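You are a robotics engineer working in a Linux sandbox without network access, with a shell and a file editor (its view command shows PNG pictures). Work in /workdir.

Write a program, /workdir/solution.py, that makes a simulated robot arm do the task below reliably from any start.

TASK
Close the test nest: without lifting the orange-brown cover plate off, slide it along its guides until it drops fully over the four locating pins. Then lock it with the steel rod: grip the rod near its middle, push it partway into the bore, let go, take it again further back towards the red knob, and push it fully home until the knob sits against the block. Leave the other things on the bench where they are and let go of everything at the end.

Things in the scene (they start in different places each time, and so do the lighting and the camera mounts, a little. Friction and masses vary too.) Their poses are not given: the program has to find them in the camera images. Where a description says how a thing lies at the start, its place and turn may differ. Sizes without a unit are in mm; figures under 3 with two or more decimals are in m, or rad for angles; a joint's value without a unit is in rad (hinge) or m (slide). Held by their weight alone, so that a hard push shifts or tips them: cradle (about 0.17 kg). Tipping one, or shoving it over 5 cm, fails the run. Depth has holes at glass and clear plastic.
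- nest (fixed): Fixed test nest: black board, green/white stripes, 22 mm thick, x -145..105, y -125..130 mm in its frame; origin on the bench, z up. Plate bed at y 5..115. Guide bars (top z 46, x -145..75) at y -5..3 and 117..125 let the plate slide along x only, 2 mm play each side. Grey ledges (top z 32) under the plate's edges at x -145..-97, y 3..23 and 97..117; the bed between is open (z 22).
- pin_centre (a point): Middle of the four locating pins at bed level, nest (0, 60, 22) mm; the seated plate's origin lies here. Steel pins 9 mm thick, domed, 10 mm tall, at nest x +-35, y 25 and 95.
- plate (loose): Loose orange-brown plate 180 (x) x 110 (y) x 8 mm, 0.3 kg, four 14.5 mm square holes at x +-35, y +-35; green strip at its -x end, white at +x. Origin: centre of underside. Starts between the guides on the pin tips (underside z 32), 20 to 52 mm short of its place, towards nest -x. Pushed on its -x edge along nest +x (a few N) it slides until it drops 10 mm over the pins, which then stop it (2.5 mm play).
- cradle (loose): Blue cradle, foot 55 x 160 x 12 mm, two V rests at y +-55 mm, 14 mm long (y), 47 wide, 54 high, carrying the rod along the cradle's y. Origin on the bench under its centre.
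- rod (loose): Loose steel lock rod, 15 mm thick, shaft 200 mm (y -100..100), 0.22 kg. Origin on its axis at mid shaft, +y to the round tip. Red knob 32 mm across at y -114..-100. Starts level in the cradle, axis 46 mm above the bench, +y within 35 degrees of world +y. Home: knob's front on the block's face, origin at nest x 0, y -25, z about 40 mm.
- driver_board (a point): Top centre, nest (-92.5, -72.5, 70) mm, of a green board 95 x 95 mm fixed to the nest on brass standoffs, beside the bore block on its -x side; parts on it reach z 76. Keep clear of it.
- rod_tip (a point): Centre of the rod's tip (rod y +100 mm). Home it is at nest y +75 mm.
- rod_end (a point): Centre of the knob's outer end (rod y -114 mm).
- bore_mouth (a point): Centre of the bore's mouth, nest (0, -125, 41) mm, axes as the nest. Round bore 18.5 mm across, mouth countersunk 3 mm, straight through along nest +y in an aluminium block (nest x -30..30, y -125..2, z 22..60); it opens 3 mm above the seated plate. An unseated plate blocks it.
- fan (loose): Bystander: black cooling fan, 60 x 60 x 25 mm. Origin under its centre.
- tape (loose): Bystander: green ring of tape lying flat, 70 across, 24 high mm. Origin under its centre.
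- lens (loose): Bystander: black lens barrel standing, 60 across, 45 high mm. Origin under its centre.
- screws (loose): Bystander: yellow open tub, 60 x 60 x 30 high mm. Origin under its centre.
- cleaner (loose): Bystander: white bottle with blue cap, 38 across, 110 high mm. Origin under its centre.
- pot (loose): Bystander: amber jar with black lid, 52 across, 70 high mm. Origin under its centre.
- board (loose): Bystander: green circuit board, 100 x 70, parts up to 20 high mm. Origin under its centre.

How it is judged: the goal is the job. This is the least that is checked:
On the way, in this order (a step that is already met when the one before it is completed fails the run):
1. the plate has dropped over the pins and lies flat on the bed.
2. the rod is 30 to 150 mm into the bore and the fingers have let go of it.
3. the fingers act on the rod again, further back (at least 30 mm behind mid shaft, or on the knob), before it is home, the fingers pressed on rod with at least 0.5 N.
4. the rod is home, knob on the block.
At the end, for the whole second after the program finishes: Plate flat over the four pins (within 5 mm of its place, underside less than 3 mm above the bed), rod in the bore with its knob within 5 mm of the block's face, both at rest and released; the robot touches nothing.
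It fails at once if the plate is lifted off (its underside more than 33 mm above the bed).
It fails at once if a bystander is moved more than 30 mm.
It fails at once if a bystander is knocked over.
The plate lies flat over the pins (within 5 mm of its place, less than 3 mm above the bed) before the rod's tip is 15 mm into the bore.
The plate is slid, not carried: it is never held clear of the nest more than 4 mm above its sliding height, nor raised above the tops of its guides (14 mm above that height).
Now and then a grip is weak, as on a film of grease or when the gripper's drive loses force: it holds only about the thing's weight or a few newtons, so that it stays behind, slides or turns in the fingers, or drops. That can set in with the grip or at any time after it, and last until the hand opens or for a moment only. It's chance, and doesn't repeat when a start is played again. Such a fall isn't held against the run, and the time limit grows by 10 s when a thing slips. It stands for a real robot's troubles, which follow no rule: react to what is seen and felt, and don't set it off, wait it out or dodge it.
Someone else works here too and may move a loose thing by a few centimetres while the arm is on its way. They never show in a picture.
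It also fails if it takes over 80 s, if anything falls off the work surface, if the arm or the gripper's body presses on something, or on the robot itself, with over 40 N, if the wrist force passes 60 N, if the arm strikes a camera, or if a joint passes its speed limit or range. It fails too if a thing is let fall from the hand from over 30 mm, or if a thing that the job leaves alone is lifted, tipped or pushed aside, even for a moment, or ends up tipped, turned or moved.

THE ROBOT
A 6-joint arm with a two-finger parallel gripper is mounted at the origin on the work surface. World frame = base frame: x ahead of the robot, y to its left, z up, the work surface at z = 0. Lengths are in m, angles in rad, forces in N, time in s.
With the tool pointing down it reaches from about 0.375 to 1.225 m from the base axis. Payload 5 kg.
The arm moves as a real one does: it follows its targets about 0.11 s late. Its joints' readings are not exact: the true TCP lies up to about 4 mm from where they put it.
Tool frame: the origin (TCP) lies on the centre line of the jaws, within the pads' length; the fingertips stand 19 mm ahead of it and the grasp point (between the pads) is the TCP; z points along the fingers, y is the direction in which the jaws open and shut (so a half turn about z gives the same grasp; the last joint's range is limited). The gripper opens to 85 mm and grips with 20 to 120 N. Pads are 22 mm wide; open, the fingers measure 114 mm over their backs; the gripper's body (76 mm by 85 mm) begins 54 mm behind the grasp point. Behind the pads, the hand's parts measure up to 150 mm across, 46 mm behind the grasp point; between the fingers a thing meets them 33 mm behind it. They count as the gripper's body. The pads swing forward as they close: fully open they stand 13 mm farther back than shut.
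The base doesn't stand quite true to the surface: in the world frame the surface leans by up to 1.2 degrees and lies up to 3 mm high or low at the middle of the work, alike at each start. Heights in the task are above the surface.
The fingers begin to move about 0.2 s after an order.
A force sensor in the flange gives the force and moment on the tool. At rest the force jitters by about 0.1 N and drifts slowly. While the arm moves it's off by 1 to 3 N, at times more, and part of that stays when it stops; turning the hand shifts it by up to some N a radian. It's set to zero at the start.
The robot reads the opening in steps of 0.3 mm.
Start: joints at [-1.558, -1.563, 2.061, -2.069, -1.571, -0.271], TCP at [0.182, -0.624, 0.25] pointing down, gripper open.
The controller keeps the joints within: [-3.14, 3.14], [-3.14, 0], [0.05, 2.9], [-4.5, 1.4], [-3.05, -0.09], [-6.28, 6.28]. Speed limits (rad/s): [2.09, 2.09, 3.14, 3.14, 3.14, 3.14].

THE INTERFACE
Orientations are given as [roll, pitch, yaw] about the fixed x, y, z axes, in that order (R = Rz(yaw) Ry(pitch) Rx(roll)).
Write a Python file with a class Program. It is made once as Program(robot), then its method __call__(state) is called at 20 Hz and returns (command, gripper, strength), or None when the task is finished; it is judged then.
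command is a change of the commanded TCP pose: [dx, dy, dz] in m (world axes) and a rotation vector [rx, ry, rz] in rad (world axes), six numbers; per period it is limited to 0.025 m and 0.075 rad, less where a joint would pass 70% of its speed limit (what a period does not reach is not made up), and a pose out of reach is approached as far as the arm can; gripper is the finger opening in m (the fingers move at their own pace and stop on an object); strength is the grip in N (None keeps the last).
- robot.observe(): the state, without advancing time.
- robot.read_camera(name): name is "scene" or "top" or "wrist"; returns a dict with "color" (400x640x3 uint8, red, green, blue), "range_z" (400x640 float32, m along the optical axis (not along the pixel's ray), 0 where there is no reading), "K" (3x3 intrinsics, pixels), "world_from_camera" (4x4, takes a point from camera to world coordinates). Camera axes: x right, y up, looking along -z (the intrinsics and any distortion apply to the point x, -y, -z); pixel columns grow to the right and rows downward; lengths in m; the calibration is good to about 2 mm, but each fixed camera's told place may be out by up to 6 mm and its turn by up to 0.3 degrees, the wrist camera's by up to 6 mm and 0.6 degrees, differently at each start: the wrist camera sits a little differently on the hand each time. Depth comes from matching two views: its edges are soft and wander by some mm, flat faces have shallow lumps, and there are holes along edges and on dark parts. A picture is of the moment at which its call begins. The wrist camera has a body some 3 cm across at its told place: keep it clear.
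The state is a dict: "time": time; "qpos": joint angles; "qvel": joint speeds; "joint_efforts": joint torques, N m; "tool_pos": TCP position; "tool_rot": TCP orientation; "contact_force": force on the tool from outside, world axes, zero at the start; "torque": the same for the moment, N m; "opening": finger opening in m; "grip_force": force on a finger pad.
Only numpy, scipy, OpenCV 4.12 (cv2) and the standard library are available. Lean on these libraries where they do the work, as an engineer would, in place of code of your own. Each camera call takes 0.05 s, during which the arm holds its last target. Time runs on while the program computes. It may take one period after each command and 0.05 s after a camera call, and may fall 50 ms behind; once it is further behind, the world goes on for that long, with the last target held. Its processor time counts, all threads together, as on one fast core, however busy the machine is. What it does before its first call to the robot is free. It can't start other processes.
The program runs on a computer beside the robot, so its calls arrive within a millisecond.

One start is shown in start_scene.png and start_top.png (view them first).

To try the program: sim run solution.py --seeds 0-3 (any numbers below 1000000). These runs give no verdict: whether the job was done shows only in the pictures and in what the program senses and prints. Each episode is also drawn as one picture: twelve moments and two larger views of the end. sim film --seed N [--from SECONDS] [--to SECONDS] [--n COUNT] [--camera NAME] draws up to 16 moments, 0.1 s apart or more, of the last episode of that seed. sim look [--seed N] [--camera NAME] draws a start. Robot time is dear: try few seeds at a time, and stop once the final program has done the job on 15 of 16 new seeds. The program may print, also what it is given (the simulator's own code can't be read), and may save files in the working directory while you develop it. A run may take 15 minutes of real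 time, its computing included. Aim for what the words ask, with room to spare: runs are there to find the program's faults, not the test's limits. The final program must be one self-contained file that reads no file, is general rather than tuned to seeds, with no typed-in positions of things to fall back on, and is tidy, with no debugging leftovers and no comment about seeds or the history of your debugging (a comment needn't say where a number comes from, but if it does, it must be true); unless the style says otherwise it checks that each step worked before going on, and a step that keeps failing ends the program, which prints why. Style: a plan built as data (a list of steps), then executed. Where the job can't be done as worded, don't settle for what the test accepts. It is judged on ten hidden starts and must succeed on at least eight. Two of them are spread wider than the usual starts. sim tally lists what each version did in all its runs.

View /workdir/start_scene.png

View /workdir/start_top.png

```bash
cd /workdir; ls -la; sim --help; sim run --help; sim look --help; sim film --help; nproc; python3 -V
```

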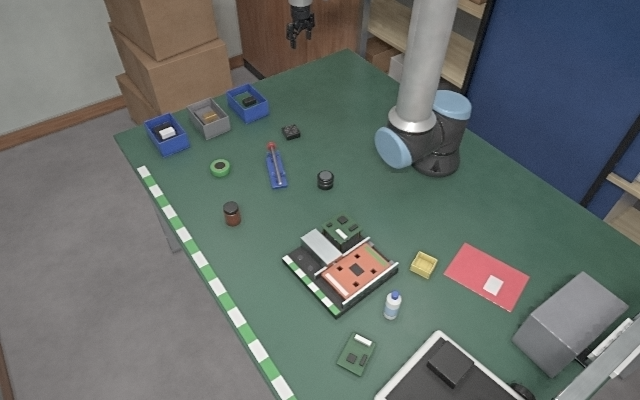

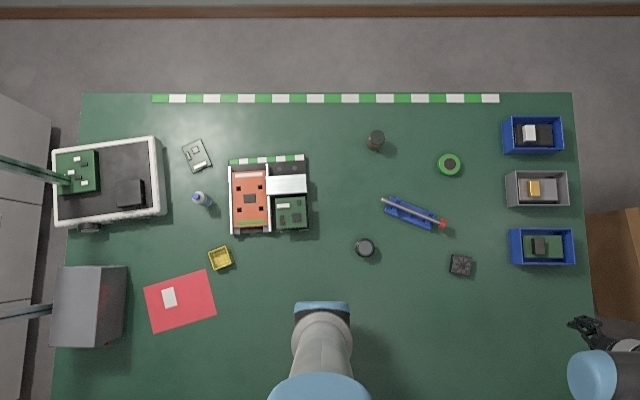

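```text
total 652
drwxr-xr-x  3 agent agent   4096 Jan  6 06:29 .
drwxr-xr-x 23 root  root    4096 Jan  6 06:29 ..
drwxr-xr-x  2 agent agent   4096 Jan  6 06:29 pics
-rw-r--r--  1 agent agent 338527 Jan  1  1970 start_scene.png
-rw-r--r--  1 agent agent 315083 Jan  1  1970 start_top.png
usage: sim [-h] {run,look,film,tally} ...

positional arguments:
  {run,look,film,tally}

options:
  -h, --help            show this help message and exit
usage: sim run [-h] [--seeds SEEDS] [--film] program

positional arguments:
  program

options:
  -h, --help     show this help message and exit
  --seeds SEEDS
  --film
usage: sim look [-h] [--seed SEED] [--camera CAMERA]

options:
  -h, --help       show this help message and exit
  --seed SEED
  --camera CAMERA
usage: sim film [-h] [--seed SEED] [--from START] [--to STOP] [--n N]
                [--camera CAMERA]

options:
  -h, --help       show this help message and exit
  --seed SEED
  --from START
  --to STOP
  --n N
  --camera CAMERA
4
Python 3.13.15
```

```bash
cd /workdir; for s in 1 2 3 4 5 6; do sim look --seed $s --camera top; done; sim look --seed 1 --camera wrist; ls pics; python3 -c "import cv2,scipy,numpy;print(cv2.__version__,scipy.__version__,numpy.__version__)"; python3 -c "import matplotlib"
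```

```text
picture: /workdir/pics/look_1.png
picture: /workdir/pics/look_2.png
picture: /workdir/pics/look_3.png
picture: /workdir/pics/look_4.png
picture: /workdir/pics/look_5.png
picture: /workdir/pics/look_6.png
picture: /workdir/pics/look_7.png
look_1.png
look_2.png
look_3.png
look_4.png
look_5.png
look_6.png
look_7.png
4.12.0 1.16.1 2.3.5
Traceback (most recent call last):
  File "<string>", line 1, in <module>
    import matplotlib
ModuleNotFoundError: No module named 'matplotlib'
```

```bash
cd /workdir; python3 -c "
import cv2,numpy as np
im=[cv2.imread(f'pics/look_{i}.png') for i in range(1,8)]
print([i.shape for i in im])
im.append(im[0]*0)
cv2.imwrite('m.png',np.vstack([np.hstack(im[i:i+2]) for i in (0,2,4,6)]))"
```

View /workdir/m.png

```text
[(400, 640, 3), (400, 640, 3), (400, 640, 3), (400, 640, 3), (400, 640, 3), (400, 640, 3), (400, 640, 3)]
```

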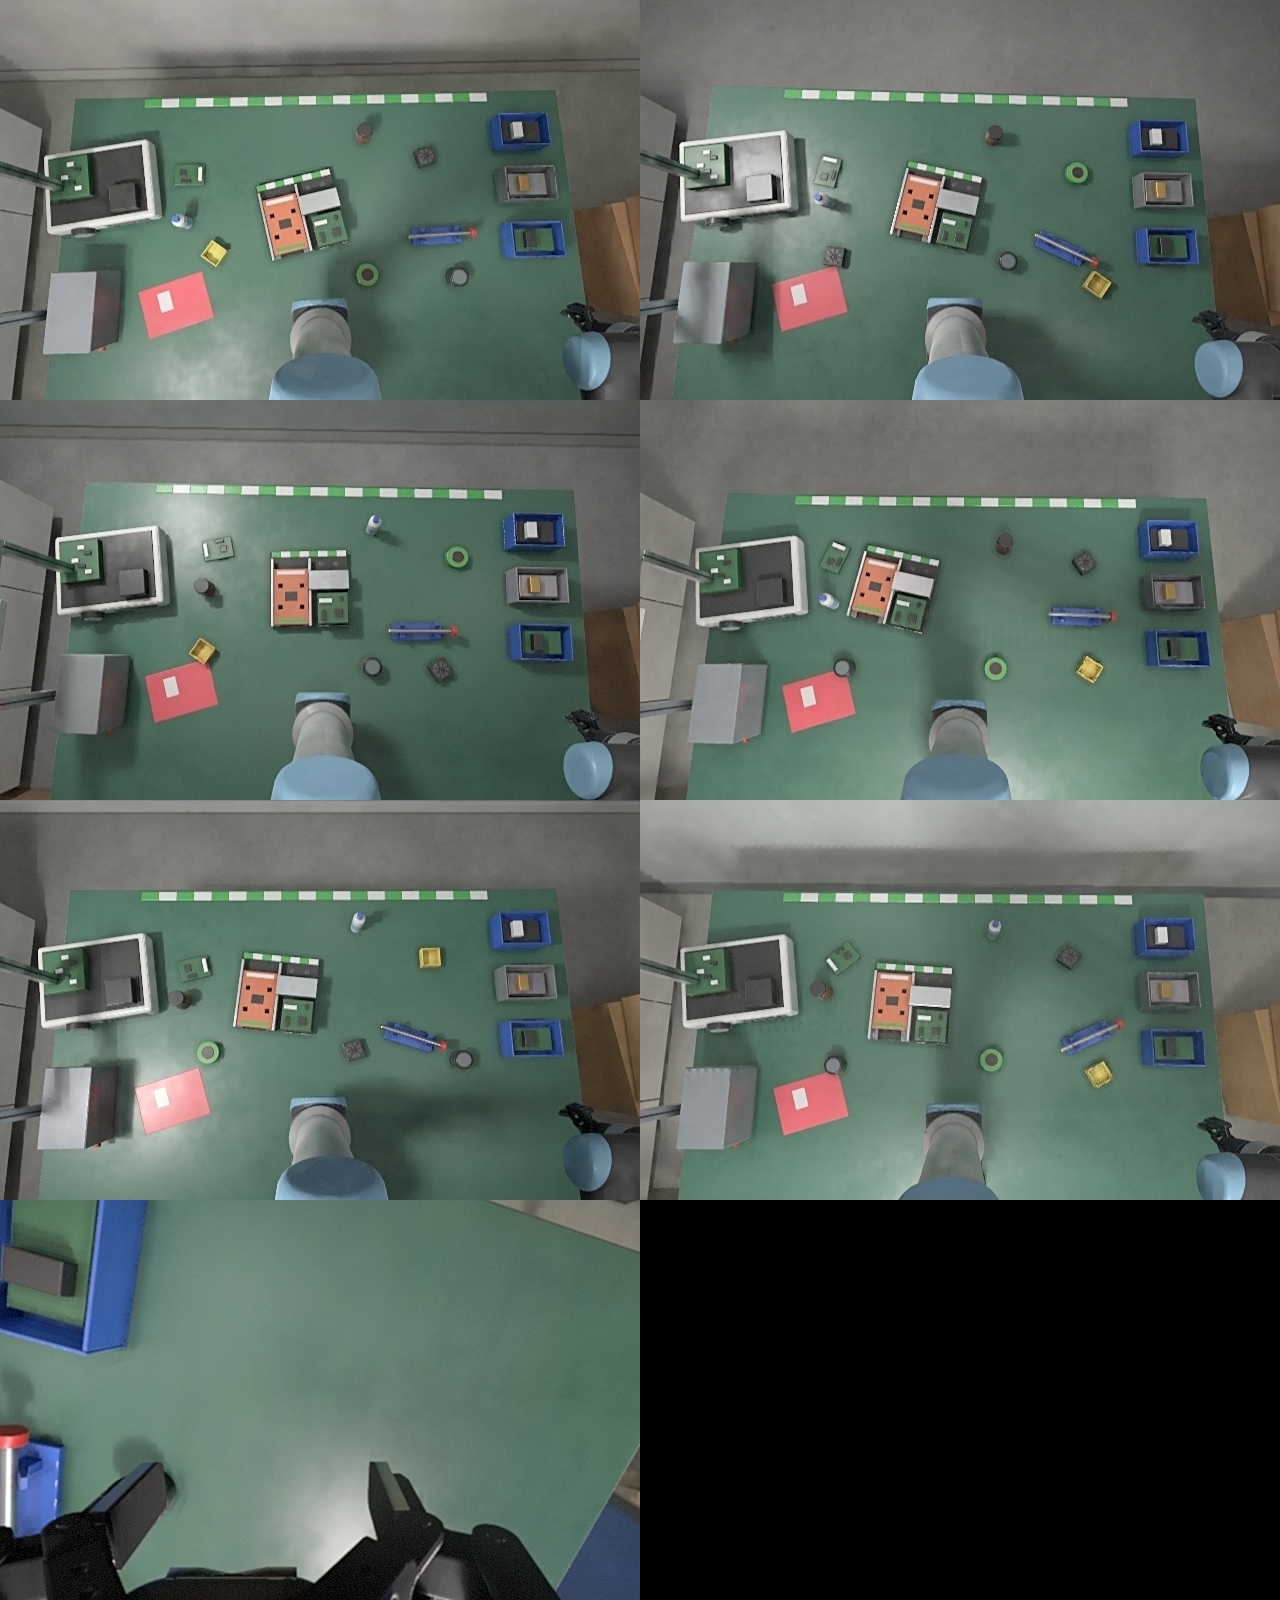

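```bash
cd /workdir; mkdir -p d; cat > p0.py <<'E'
import pickle,numpy as np,time
class Program:
    def __init__(s,r):
        s.r=r
    def __call__(s,st):
        d={n:s.r.read_camera(n) for n in("top","scene","wrist")}
        d['st']=st
        print(st)
        for n in("top","scene","wrist"): print(n,d[n].keys(),d[n]['K'],d[n]['world_from_camera'])
        pickle.dump(d,open(f'/workdir/d/start_{int(time.time()*1000)}.pkl','wb'))
        return None
E
sim run p0.py --seeds 1-2; ls d pics
```

```text
seed 1: ran (1.45 s)
  peaks (forces smoothed over 0.04 s; joint_speed as a share of its limit): {'wrist_N': 0.03, 'joint_speed': 0.0}
  printed:
    {'time': 0.0, 'qpos': array([-1.55799879, -1.56329672,  2.06120109, -2.06880467, -1.5707986 ,
           -0.27099647]), 'qvel': array([-1.70126761e-04,  8.73766260e-05, -9.28235402e-04,  2.16873066e-04,
            9.54808350e-05,  8.74958542e-04]), 'joint_efforts': array([-2.23143187e-01, -4.16479114e+01, -4.16086357e+01, -4.14655887e+00,
           -1.65021295e-03,  5.10456624e-03]), 'tool_pos': array([ 0.18199998, -0.62401962,  0.25034398]), 'tool_rot': array([ 3.14156262e+00, -9.95747915e-05, -1.28700232e+00]), 'contact_force': array([0., 0., 0.]), 'torque': array([0.00508438, 0.00338939, 0.00191585]), 'grip_force': 0.0, 'opening': 0.085408}
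    top dict_keys(['color', 'range_z', 'K', 'world_from_camera']) [[370.13493471   0.         316.53923343]
     [  0.         370.13493471 199.84656134]
     [  0.           0.           1.        ]] [[-0.01990041  0.98507651 -0.17096268  0.35242778]
     [-0.99973863 -0.02153079 -0.00768746  0.00371709]
     [-0.0112537   0.17076501  0.98524752  1.21685212]
     [ 0.          0.          0.          1.        ]]
    scene dict_keys(['color', 'range_z', 'K', 'world_from_camera']) [[441.01713374   0.         311.79046218]
     [  0.         441.01713374 208.55263954]
     [  0.           0.           1.        ]] [[-0.81324715 -0.44684042  0.37277702  1.05593052]
     [ 0.58184452 -0.63460258  0.5086615   0.72339326]
     [ 0.00927475  0.63056578  0.77608039  1.12103323]
     [ 0.          0.          0.          1.        ]]
    wrist dict_keys(['color', 'range_z', 'K', 'world_from_camera']) [[339.84048616   0.         312.80596944]
     [  0.         339.84048616 199.83151013]
     [  0.           0.           1.        ]] [[-9.59726641e-01  2.70081883e-01  7.73340178e-02  1.85655537e-01]
     [-2.80935531e-01 -9.22614470e-01 -2.64306201e-01 -6.95647152e-01]
     [-3.48324709e-05 -2.75387576e-01  9.61333283e-01  3.73117972e-01]
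     [ 0.00000000e+00  0.00000000e+00  0.00000000e+00  1.00000000e+00]]
seed 2: ran (1.45 s)
  peaks (forces smoothed over 0.04 s; joint_speed as a share of its limit): {'wrist_N': 0.03, 'joint_speed': 0.0}
  printed:
    {'time': 0.0, 'qpos': array([-1.55798976, -1.56329649,  2.0612054 , -2.06879862, -1.5708059 ,
           -0.27099109]), 'qvel': array([-0.00026367, -0.00038094,  0.00018929,  0.00051873, -0.00026797,
           -0.00033108]), 'joint_efforts': array([-2.24298442e-01, -4.16526864e+01, -4.16115285e+01, -4.14747134e+00,
           -7.14476546e-03, -3.84212177e-03]), 'tool_pos': array([ 0.18200359, -0.62401404,  0.25034043]), 'tool_rot': array([ 3.14155843e+00, -8.74155121e-05, -1.28699867e+00]), 'contact_force': array([0., 0., 0.]), 'torque': array([-7.80509750e-05,  7.38649081e-04,  5.57010436e-04]), 'grip_force': 0.0, 'opening': 0.085408}
    top dict_keys(['color', 'range_z', 'K', 'world_from_camera']) [[370.13493471   0.         316.53923343]
     [  0.         370.13493471 199.84656134]
     [  0.           0.           1.        ]] [[ 0.0144311   0.98594519 -0.16644466  0.36385861]
     [-0.99968932  0.01761008  0.01763922  0.02063455]
     [ 0.02032241  0.16613839  0.98589301  1.22227791]
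     [ 0.          0.          0.          1.        ]]
    scene dict_keys(['color', 'range_z', 'K', 'world_from_camera']) [[441.01713374   0.         311.79046218]
     [  0.         441.01713374 208.55263954]
     [  0.           0.           1.        ]] [[-0.81498339 -0.45159456  0.36313142  1.07245188]
     [ 0.5793588  -0.62194027  0.52681465  0.750793  ]
     [-0.01206057  0.63972857  0.76850628  1.14536648]
     [ 0.          0.          0.          1.        ]]
    wrist dict_keys(['color', 'range_z', 'K', 'world_from_camera']) [[339.84048616   0.         312.80596944]
     [  0.         339.84048616 199.83151013]
     [  0.           0.           1.        ]] [[-9.59726641e-01  2.70081883e-01  7.73340178e-02  1.85661786e-01]
     [-2.80935531e-01 -9.22614470e-01 -2.64306201e-01 -6.95648589e-01]
     [-3.48324709e-05 -2.75387576e-01  9.61333283e-01  3.73112650e-01]
     [ 0.00000000e+00  0.00000000e+00  0.00000000e+00  1.00000000e+00]]
2 run
d:
start_1799217023460.pkl
start_1799217023639.pkl

pics:
look_1.png
look_2.png
look_3.png
look_4.png
look_5.png
look_6.png
look_7.png
```

```bash
cd /workdir; cat > u.py <<'E'
import pickle,glob,cv2,numpy as np
def cloud(c):
    K=c['K'];z=c['range_z'].astype(float);v,u=np.mgrid[:400,:640]
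    p=np.stack([(u-K[0,2])/K[0,0]*z,-(v-K[1,2])/K[1,1]*z,-z],-1)
    T=c['world_from_camera'];return p@T[:3,:3].T+T[:3,3],z>0
def hv(h,ok,lo,hi):
    im=cv2.applyColorMap((np.clip((h-lo)/(hi-lo),0,1)*255).astype(np.uint8),cv2.COLORMAP_TURBO);im[~ok]=0;return im
E
python3 -c "
from u import *
rows=[]
for f in sorted(glob.glob('d/start*')):
    d=pickle.load(open(f,'rb'))
    for n in('top','scene','wrist'):
        P,ok=cloud(d[n]);m=ok&(abs(P[...,2])<.02)&(P[...,0]>.2)&(P[...,0]<.85)&(abs(P[...,1])<.8)
        Q=P[m]
        for i in range(5):
            A=np.c_[Q[:,:2],np.ones(len(Q))];c=np.linalg.lstsq(A,Q[:,2],rcond=None)[0];r=Q[:,2]-A@c;Q=Q[abs(r)<2.5*r.std()]
        print(n,c,r.std())
        h=P[...,2]-P[...,:2]@c[:2]-c[2]
        if n=='top': rows.append(np.vstack([cv2.resize(x[110:310,200:520],None,fx=3,fy=3,interpolation=cv2.INTER_CUBIC) for x in(d[n]['color'][...,::-1],hv(h,ok,-.01,.08))]))
cv2.imwrite('m.png',np.hstack(rows))
"
```

View /workdir/m.png

```text
top [0.00225391 0.00746265 0.00104295] 0.002671074141952124
scene [ 0.0007594   0.01211281 -0.00675219] 0.003101549513656738
wrist [-0.00120324  0.01234605 -0.00033446] 0.0007633061889132122
top [-0.001859    0.01200836 -0.0059895 ] 0.002672290236826577
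scene [ 0.00030998  0.00950971 -0.01009941] 0.0029204809476196516
wrist [0.00485286 0.01711671 0.00346878] 0.0007689792336307419
```

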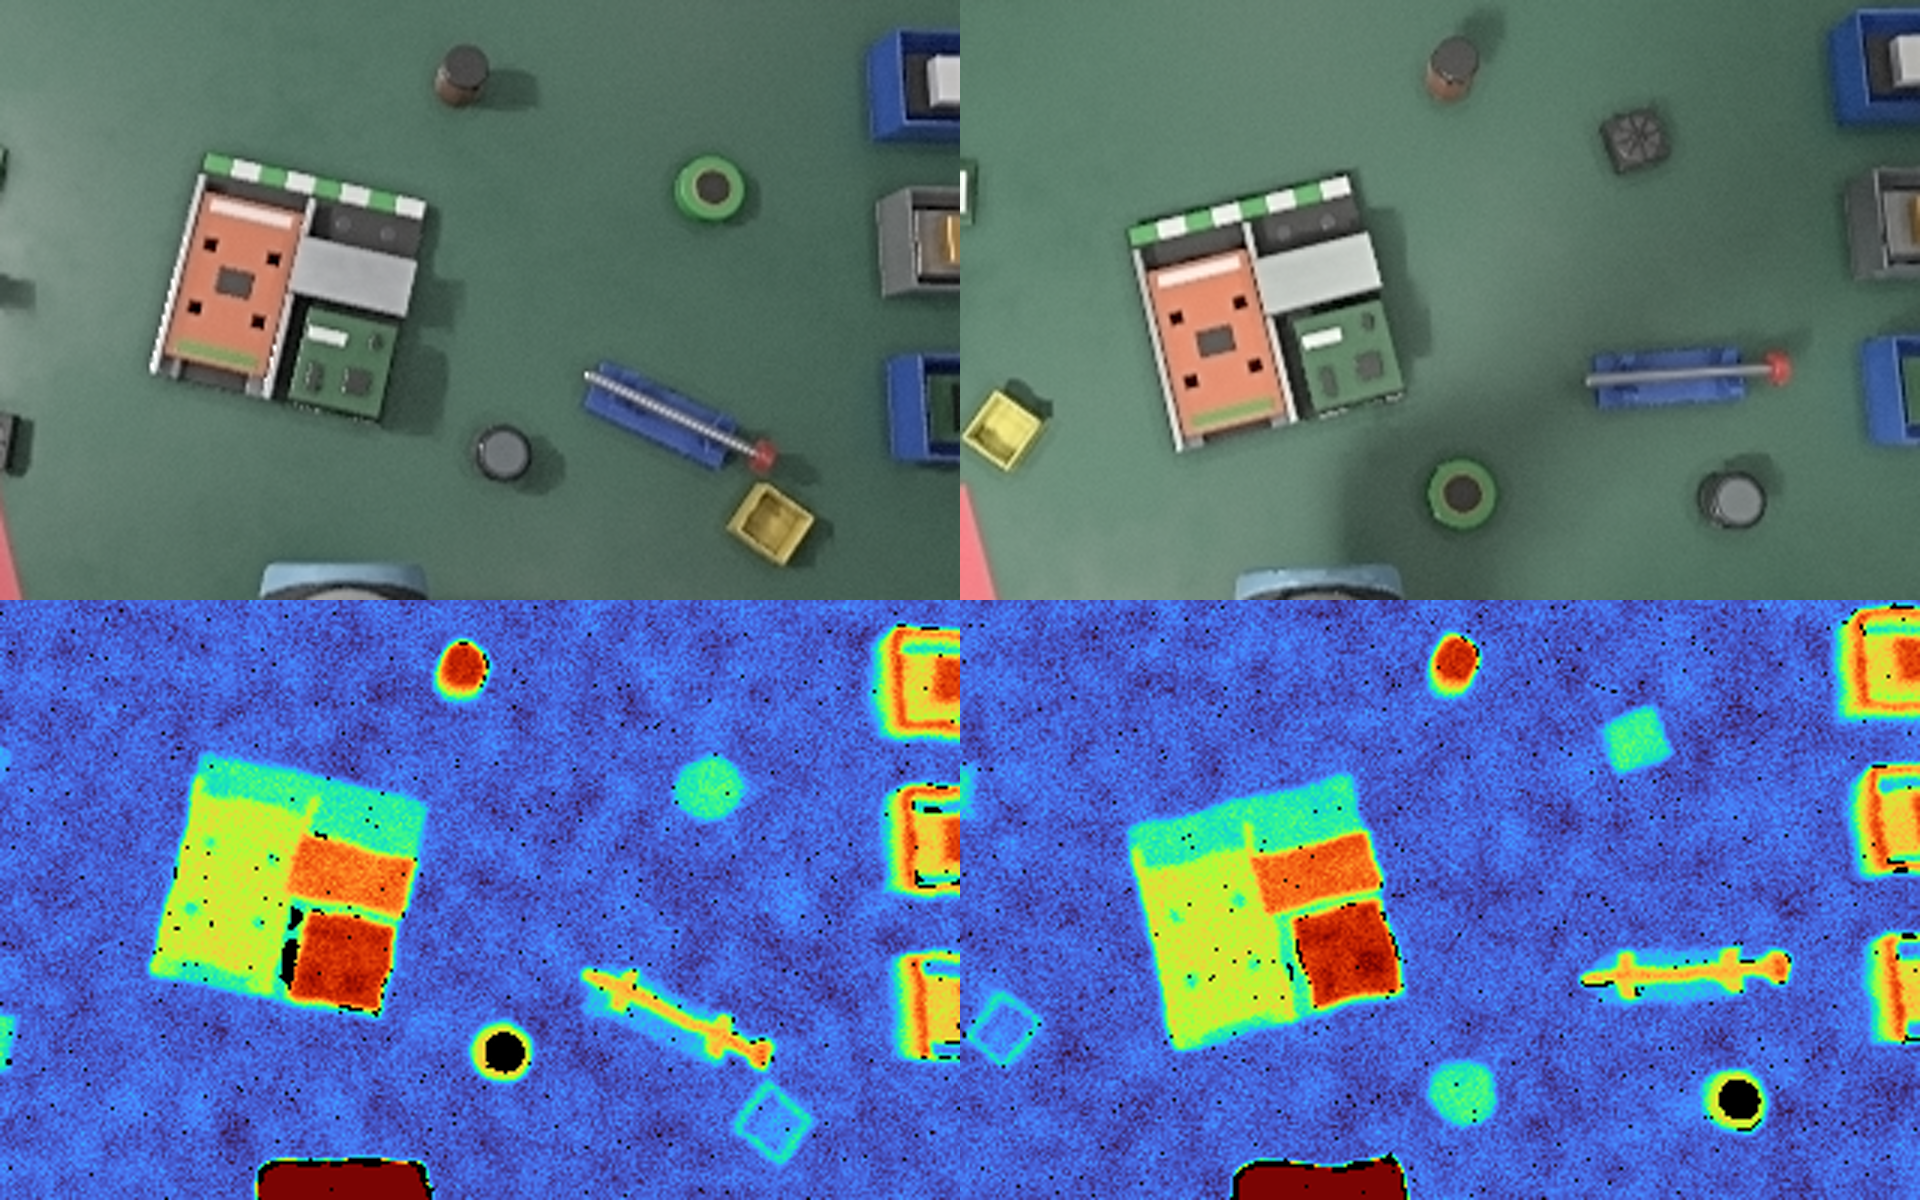

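```bash
cd /workdir; cat > p1.py <<'E'
import pickle,time,numpy as np,cv2
from scipy.spatial.transform import Rotation as Rot
def cloud(c):
    K=c['K'];z=c['range_z'].astype(float);v,u=np.mgrid[:400,:640]
    p=np.stack([(u-K[0,2])/K[0,0]*z,-(v-K[1,2])/K[1,1]*z,-z],-1)
    T=c['world_from_camera'];return p@T[:3,:3].T+T[:3,3],z>0
BOX=[(-145,105,-125,130,22),(-125,55,5,115,40),(-145,75,-5,3,46),(-145,75,117,125,46),(-30,30,-125,2,60),(-140,-45,-120,-25,71)]
def coarse(c):
    P,ok=cloud(c);m=ok&(abs(P[...,2])<.03)&(P[...,0]>.2)&(P[...,0]<.85)&(abs(P[...,1])<.8)
    Q=P[m][::5]
    for i in range(6):
        A=np.c_[Q[:,:2],np.ones(len(Q))];k=np.linalg.lstsq(A,Q[:,2],rcond=None)[0];r=Q[:,2]-A@k;Q=Q[abs(r)<2.5*r.std()]
    h=P[...,2]-P[...,:2]@k[:2]-k[2]
    res=.004;i=((P[...,0]-.15)/res).round().astype(int);j=((P[...,1]+.7)/res).round().astype(int)
    m=ok&(h>-.02)&(h<.15)&(i>=0)&(i<200)&(j>=0)&(j<350)
    def grid(val):
        s=np.bincount(i[m]*350+j[m],val[m],70000).reshape(200,350).astype('f4');return cv2.GaussianBlur(s,(0,0),.7)
    n=grid(np.ones_like(h))+1e-3;H=grid(h)/n
    col=c['color'].astype(float);blue=grid(1.*(col[...,2]>1.4*col[...,1]))/n;red=grid(1.*(col[...,0]>1.7*col[...,1]))/n
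    def match(img,fn,R):
        best=(1e9,)
        a,b=np.mgrid[-R:R+1,-R:R+1]*res*1000
        for yaw in np.radians(np.arange(-60,60,2)):
            x=a*np.cos(yaw)+b*np.sin(yaw);y=-a*np.sin(yaw)+b*np.cos(yaw)
            t,w=fn(x,y);s=cv2.matchTemplate(img,t.astype('f4'),cv2.TM_SQDIFF,mask=w.astype('f4'))/w.sum()
            v,_,l,_=cv2.minMaxLoc(s)
            if v<best[0]:best=(v,(l[1]+R)*res+.15,(l[0]+R)*res-.7,yaw)
        return best
    def nest(x,y):
        t=x*0
        for b in BOX:t[(x>b[0])&(x<b[1])&(y>b[2])&(y<b[3])]=b[4]/1000
        return t,(x>-160)&(x<120)&(abs(y)<145)
    def rod(x,y):
        t=x*0;t[(abs(x)<27)&(abs(y)<80)]=.012;t[(abs(x)<23)&(abs(abs(y)-55)<7)]=.045;t[(abs(x)<7.5)&(abs(y)<100)]=.05;t[(abs(x)<16)&(abs(y+107)<7)]=.058
        return t,(abs(x)<38)&(abs(y)<125)
    return k,match(H,nest,54),match(H,rod,34)
def down(yaw): return Rot.from_euler('xyz',[np.pi,0,yaw])
class Program:
    def __init__(s,r): s.r=r;s.g=None;s.log=[];s.D={};s.op=.085;s.f=None
    def __call__(s,st):
        s.st=st;s.log.append(st)
        if s.g is None: s.p=st['tool_pos'].copy();s.R=Rot.from_euler('xyz',st['tool_rot']);s.g=s.run()
        c=next(s.g,None)
        if c is None:
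            s.D['log']=s.log;pickle.dump(s.D,open(f'/workdir/d/p1_{int(time.time()*1000)}.pkl','wb'));return None
        return c,s.op,s.f
    def to(s,p,R):
        c=np.r_[p-s.p,(R*s.R.inv()).as_rotvec()];s.p=np.array(p);s.R=R;return c
    def wait(s,t):
        for i in range(int(t*20)): yield np.zeros(6)
    def move(s,p,R=None,v=.25):
        R=s.R if R is None else R
        p0,R0=s.p,s.R;w=(R*R0.inv()).as_rotvec();n=int(20*max(np.linalg.norm(p-p0)/v,np.linalg.norm(w)/.9,.4))+1
        for i in range(1,n+1):
            a=i/n;a=a*a*(3-2*a);yield s.to(p0+a*(p-p0),Rot.from_rotvec(w*a)*R0)
        yield from s.wait(.4)
    def snap(s,n):
        st=s.r.observe();s.D[n]=dict(s.r.read_camera('wrist'),st=st);print(n,round(st['time'],2),(st['tool_pos']-s.p).round(4),st['contact_force'].round(2),st['opening'],st['grip_force'])
    def run(s):
        c=s.D['top']=s.r.read_camera('top');k,N,Q=coarse(c);print(k,N,Q);s.D['coarse']=(k,N,Q)
        def fr(N):
            def f(x,y,z):
                p=np.array([N[1],N[2],0])+Rot.from_euler('z',N[3]).apply([x,y,z]);p[2]+=p[:2]@k[:2]+k[2];return p
            return f
        n,q=fr(N),fr(Q)
        s.snap('open')
        yield from s.move(q(0,0,.17),down(Q[3]-np.pi/2));s.snap('rod_a')
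        s.op=0
        yield from s.move(n(-.02,0,.2),down(N[3]-np.pi/2));s.snap('nest_a')
        yield from s.move(n(-.02,0,.2),down(N[3]));s.snap('nest_b')
        yield from s.move(n(-.02,0,.2),down(N[3]+np.pi/2));s.snap('nest_c')
        yield from s.move(n(-.12,.06,.11),down(N[3]));s.snap('nest_d')
        s.op=.05
        yield from s.move(n(-.12,.06,.2))
        yield from s.move(q(0,0,.17),down(Q[3]+np.pi/2));s.snap('rod_b')
        yield from s.move(q(0,0,.10));s.snap('rod_c')
        yield from s.move(q(0,0,.046),v=.08);s.snap('rod_d')
        s.op=0;s.f=60
        yield from s.wait(1.2);s.snap('rod_e')
        yield from s.move(q(0,0,.15),v=.1);s.snap('rod_f')
        yield from s.move(n(0,-.25,.15),down(N[3]+np.pi/2));s.snap('ins_a')
        yield from s.move(n(0,-.19,.09));s.snap('ins_b')
        yield from s.move(n(0,-.245,.09));
        yield from s.move(n(0,-.245,.041),v=.08);s.snap('ins_c')
        s.D['top2']=s.r.read_camera('top');s.D['scene2']=s.r.read_camera('scene')
E
python3 -c "
from p1 import *
import glob
for f in glob.glob('d/start*'):
    t=time.time();print(coarse(pickle.load(open(f,'rb'))['top']),time.time()-t)"
sim run p1.py --seeds 1
```

```text
(array([-0.00196692,  0.01202981, -0.00593894]), (6.657214190142617e-05, 0.538, 0.06800000000000006, np.float64(0.24434609527920614)), (0.00010668894856242349, 0.44199999999999995, -0.37999999999999995, np.float64(0.03490658503988659))) 0.4942800998687744
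(array([0.00231135, 0.00746022, 0.00103145]), (5.801385037298507e-05, 0.57, 0.06000000000000005, np.float64(-0.20943951023931956)), (0.00010388870523472041, 0.41800000000000004, -0.344, np.float64(-0.4188790204786391))) 0.48865461349487305
seed 1: ran (25.2 s, 0.45 s of it while the program computed)
  peaks (forces smoothed over 0.04 s; joint_speed as a share of its limit): {'wrist_N': 4.31, 'joint_speed': 0.54}
  printed:
    [-0.00196692  0.01202981 -0.00593894] (6.657214190142617e-05, 0.538, 0.06800000000000006, np.float64(0.24434609527920614)) (0.00010668894856242349, 0.44199999999999995, -0.37999999999999995, np.float64(0.03490658503988659))
    open 0.5 [-0. -0. -0.] [ 0.24 -0.13  0.33] 0.085408 0.0
    rod_a 2.45 [0. 0. 0.] [-1.84 -0.77 -0.  ] 0.085136 0.0
    nest_a 4.75 [0. 0. 0.] [-0.18 -0.3  -0.08] 0.0 0.0
    nest_b 6.95 [ 0.  0. -0.] [ 1.87  9.79 -0.18] 0.0 0.0
    nest_c 9.15 [0. 0. 0.] [-8.13 11.51  0.05] 0.0 0.0
    nest_d 11.35 [0. 0. 0.] [ 2.33  9.75 -0.15] 0.0 0.0
    rod_b 14.6 [-0.  0. -0.] [-7.22 12.88 -0.18] 0.050048 0.0
    rod_c 15.5 [-0.  0. -0.] [-6.79 12.32 -0.11] 0.050048 0.0
    rod_d 16.65 [-0.  0. -0.] [-6.78 12.45  0.45] 0.050048 0.0
    rod_e 17.9 [ 0.0001 -0.0001  0.0001] [-7.31 13.03  2.41] 0.013328 58.30025911331177
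    rod_f 19.4 [-0.0001  0.0002 -0.0002] [-6.65 12.34 -2.82] 0.013328 58.33722531795502
    ins_a 20.9 [-0.0001  0.0001 -0.0002] [-8.43 10.62 -2.05] 0.013328 58.34075331687927
    ins_b 21.8 [-0.0002  0.0001 -0.0002] [-8.11 11.43 -1.7 ] 0.013328 58.34534704685211
    ins_c 23.75 [-0.0002  0.0001 -0.0002] [-8.14 12.17 -1.84] 0.013328 58.345749378204346
seed 1 drawn, picture: /workdir/pics/film_3_1.png
1 run
```

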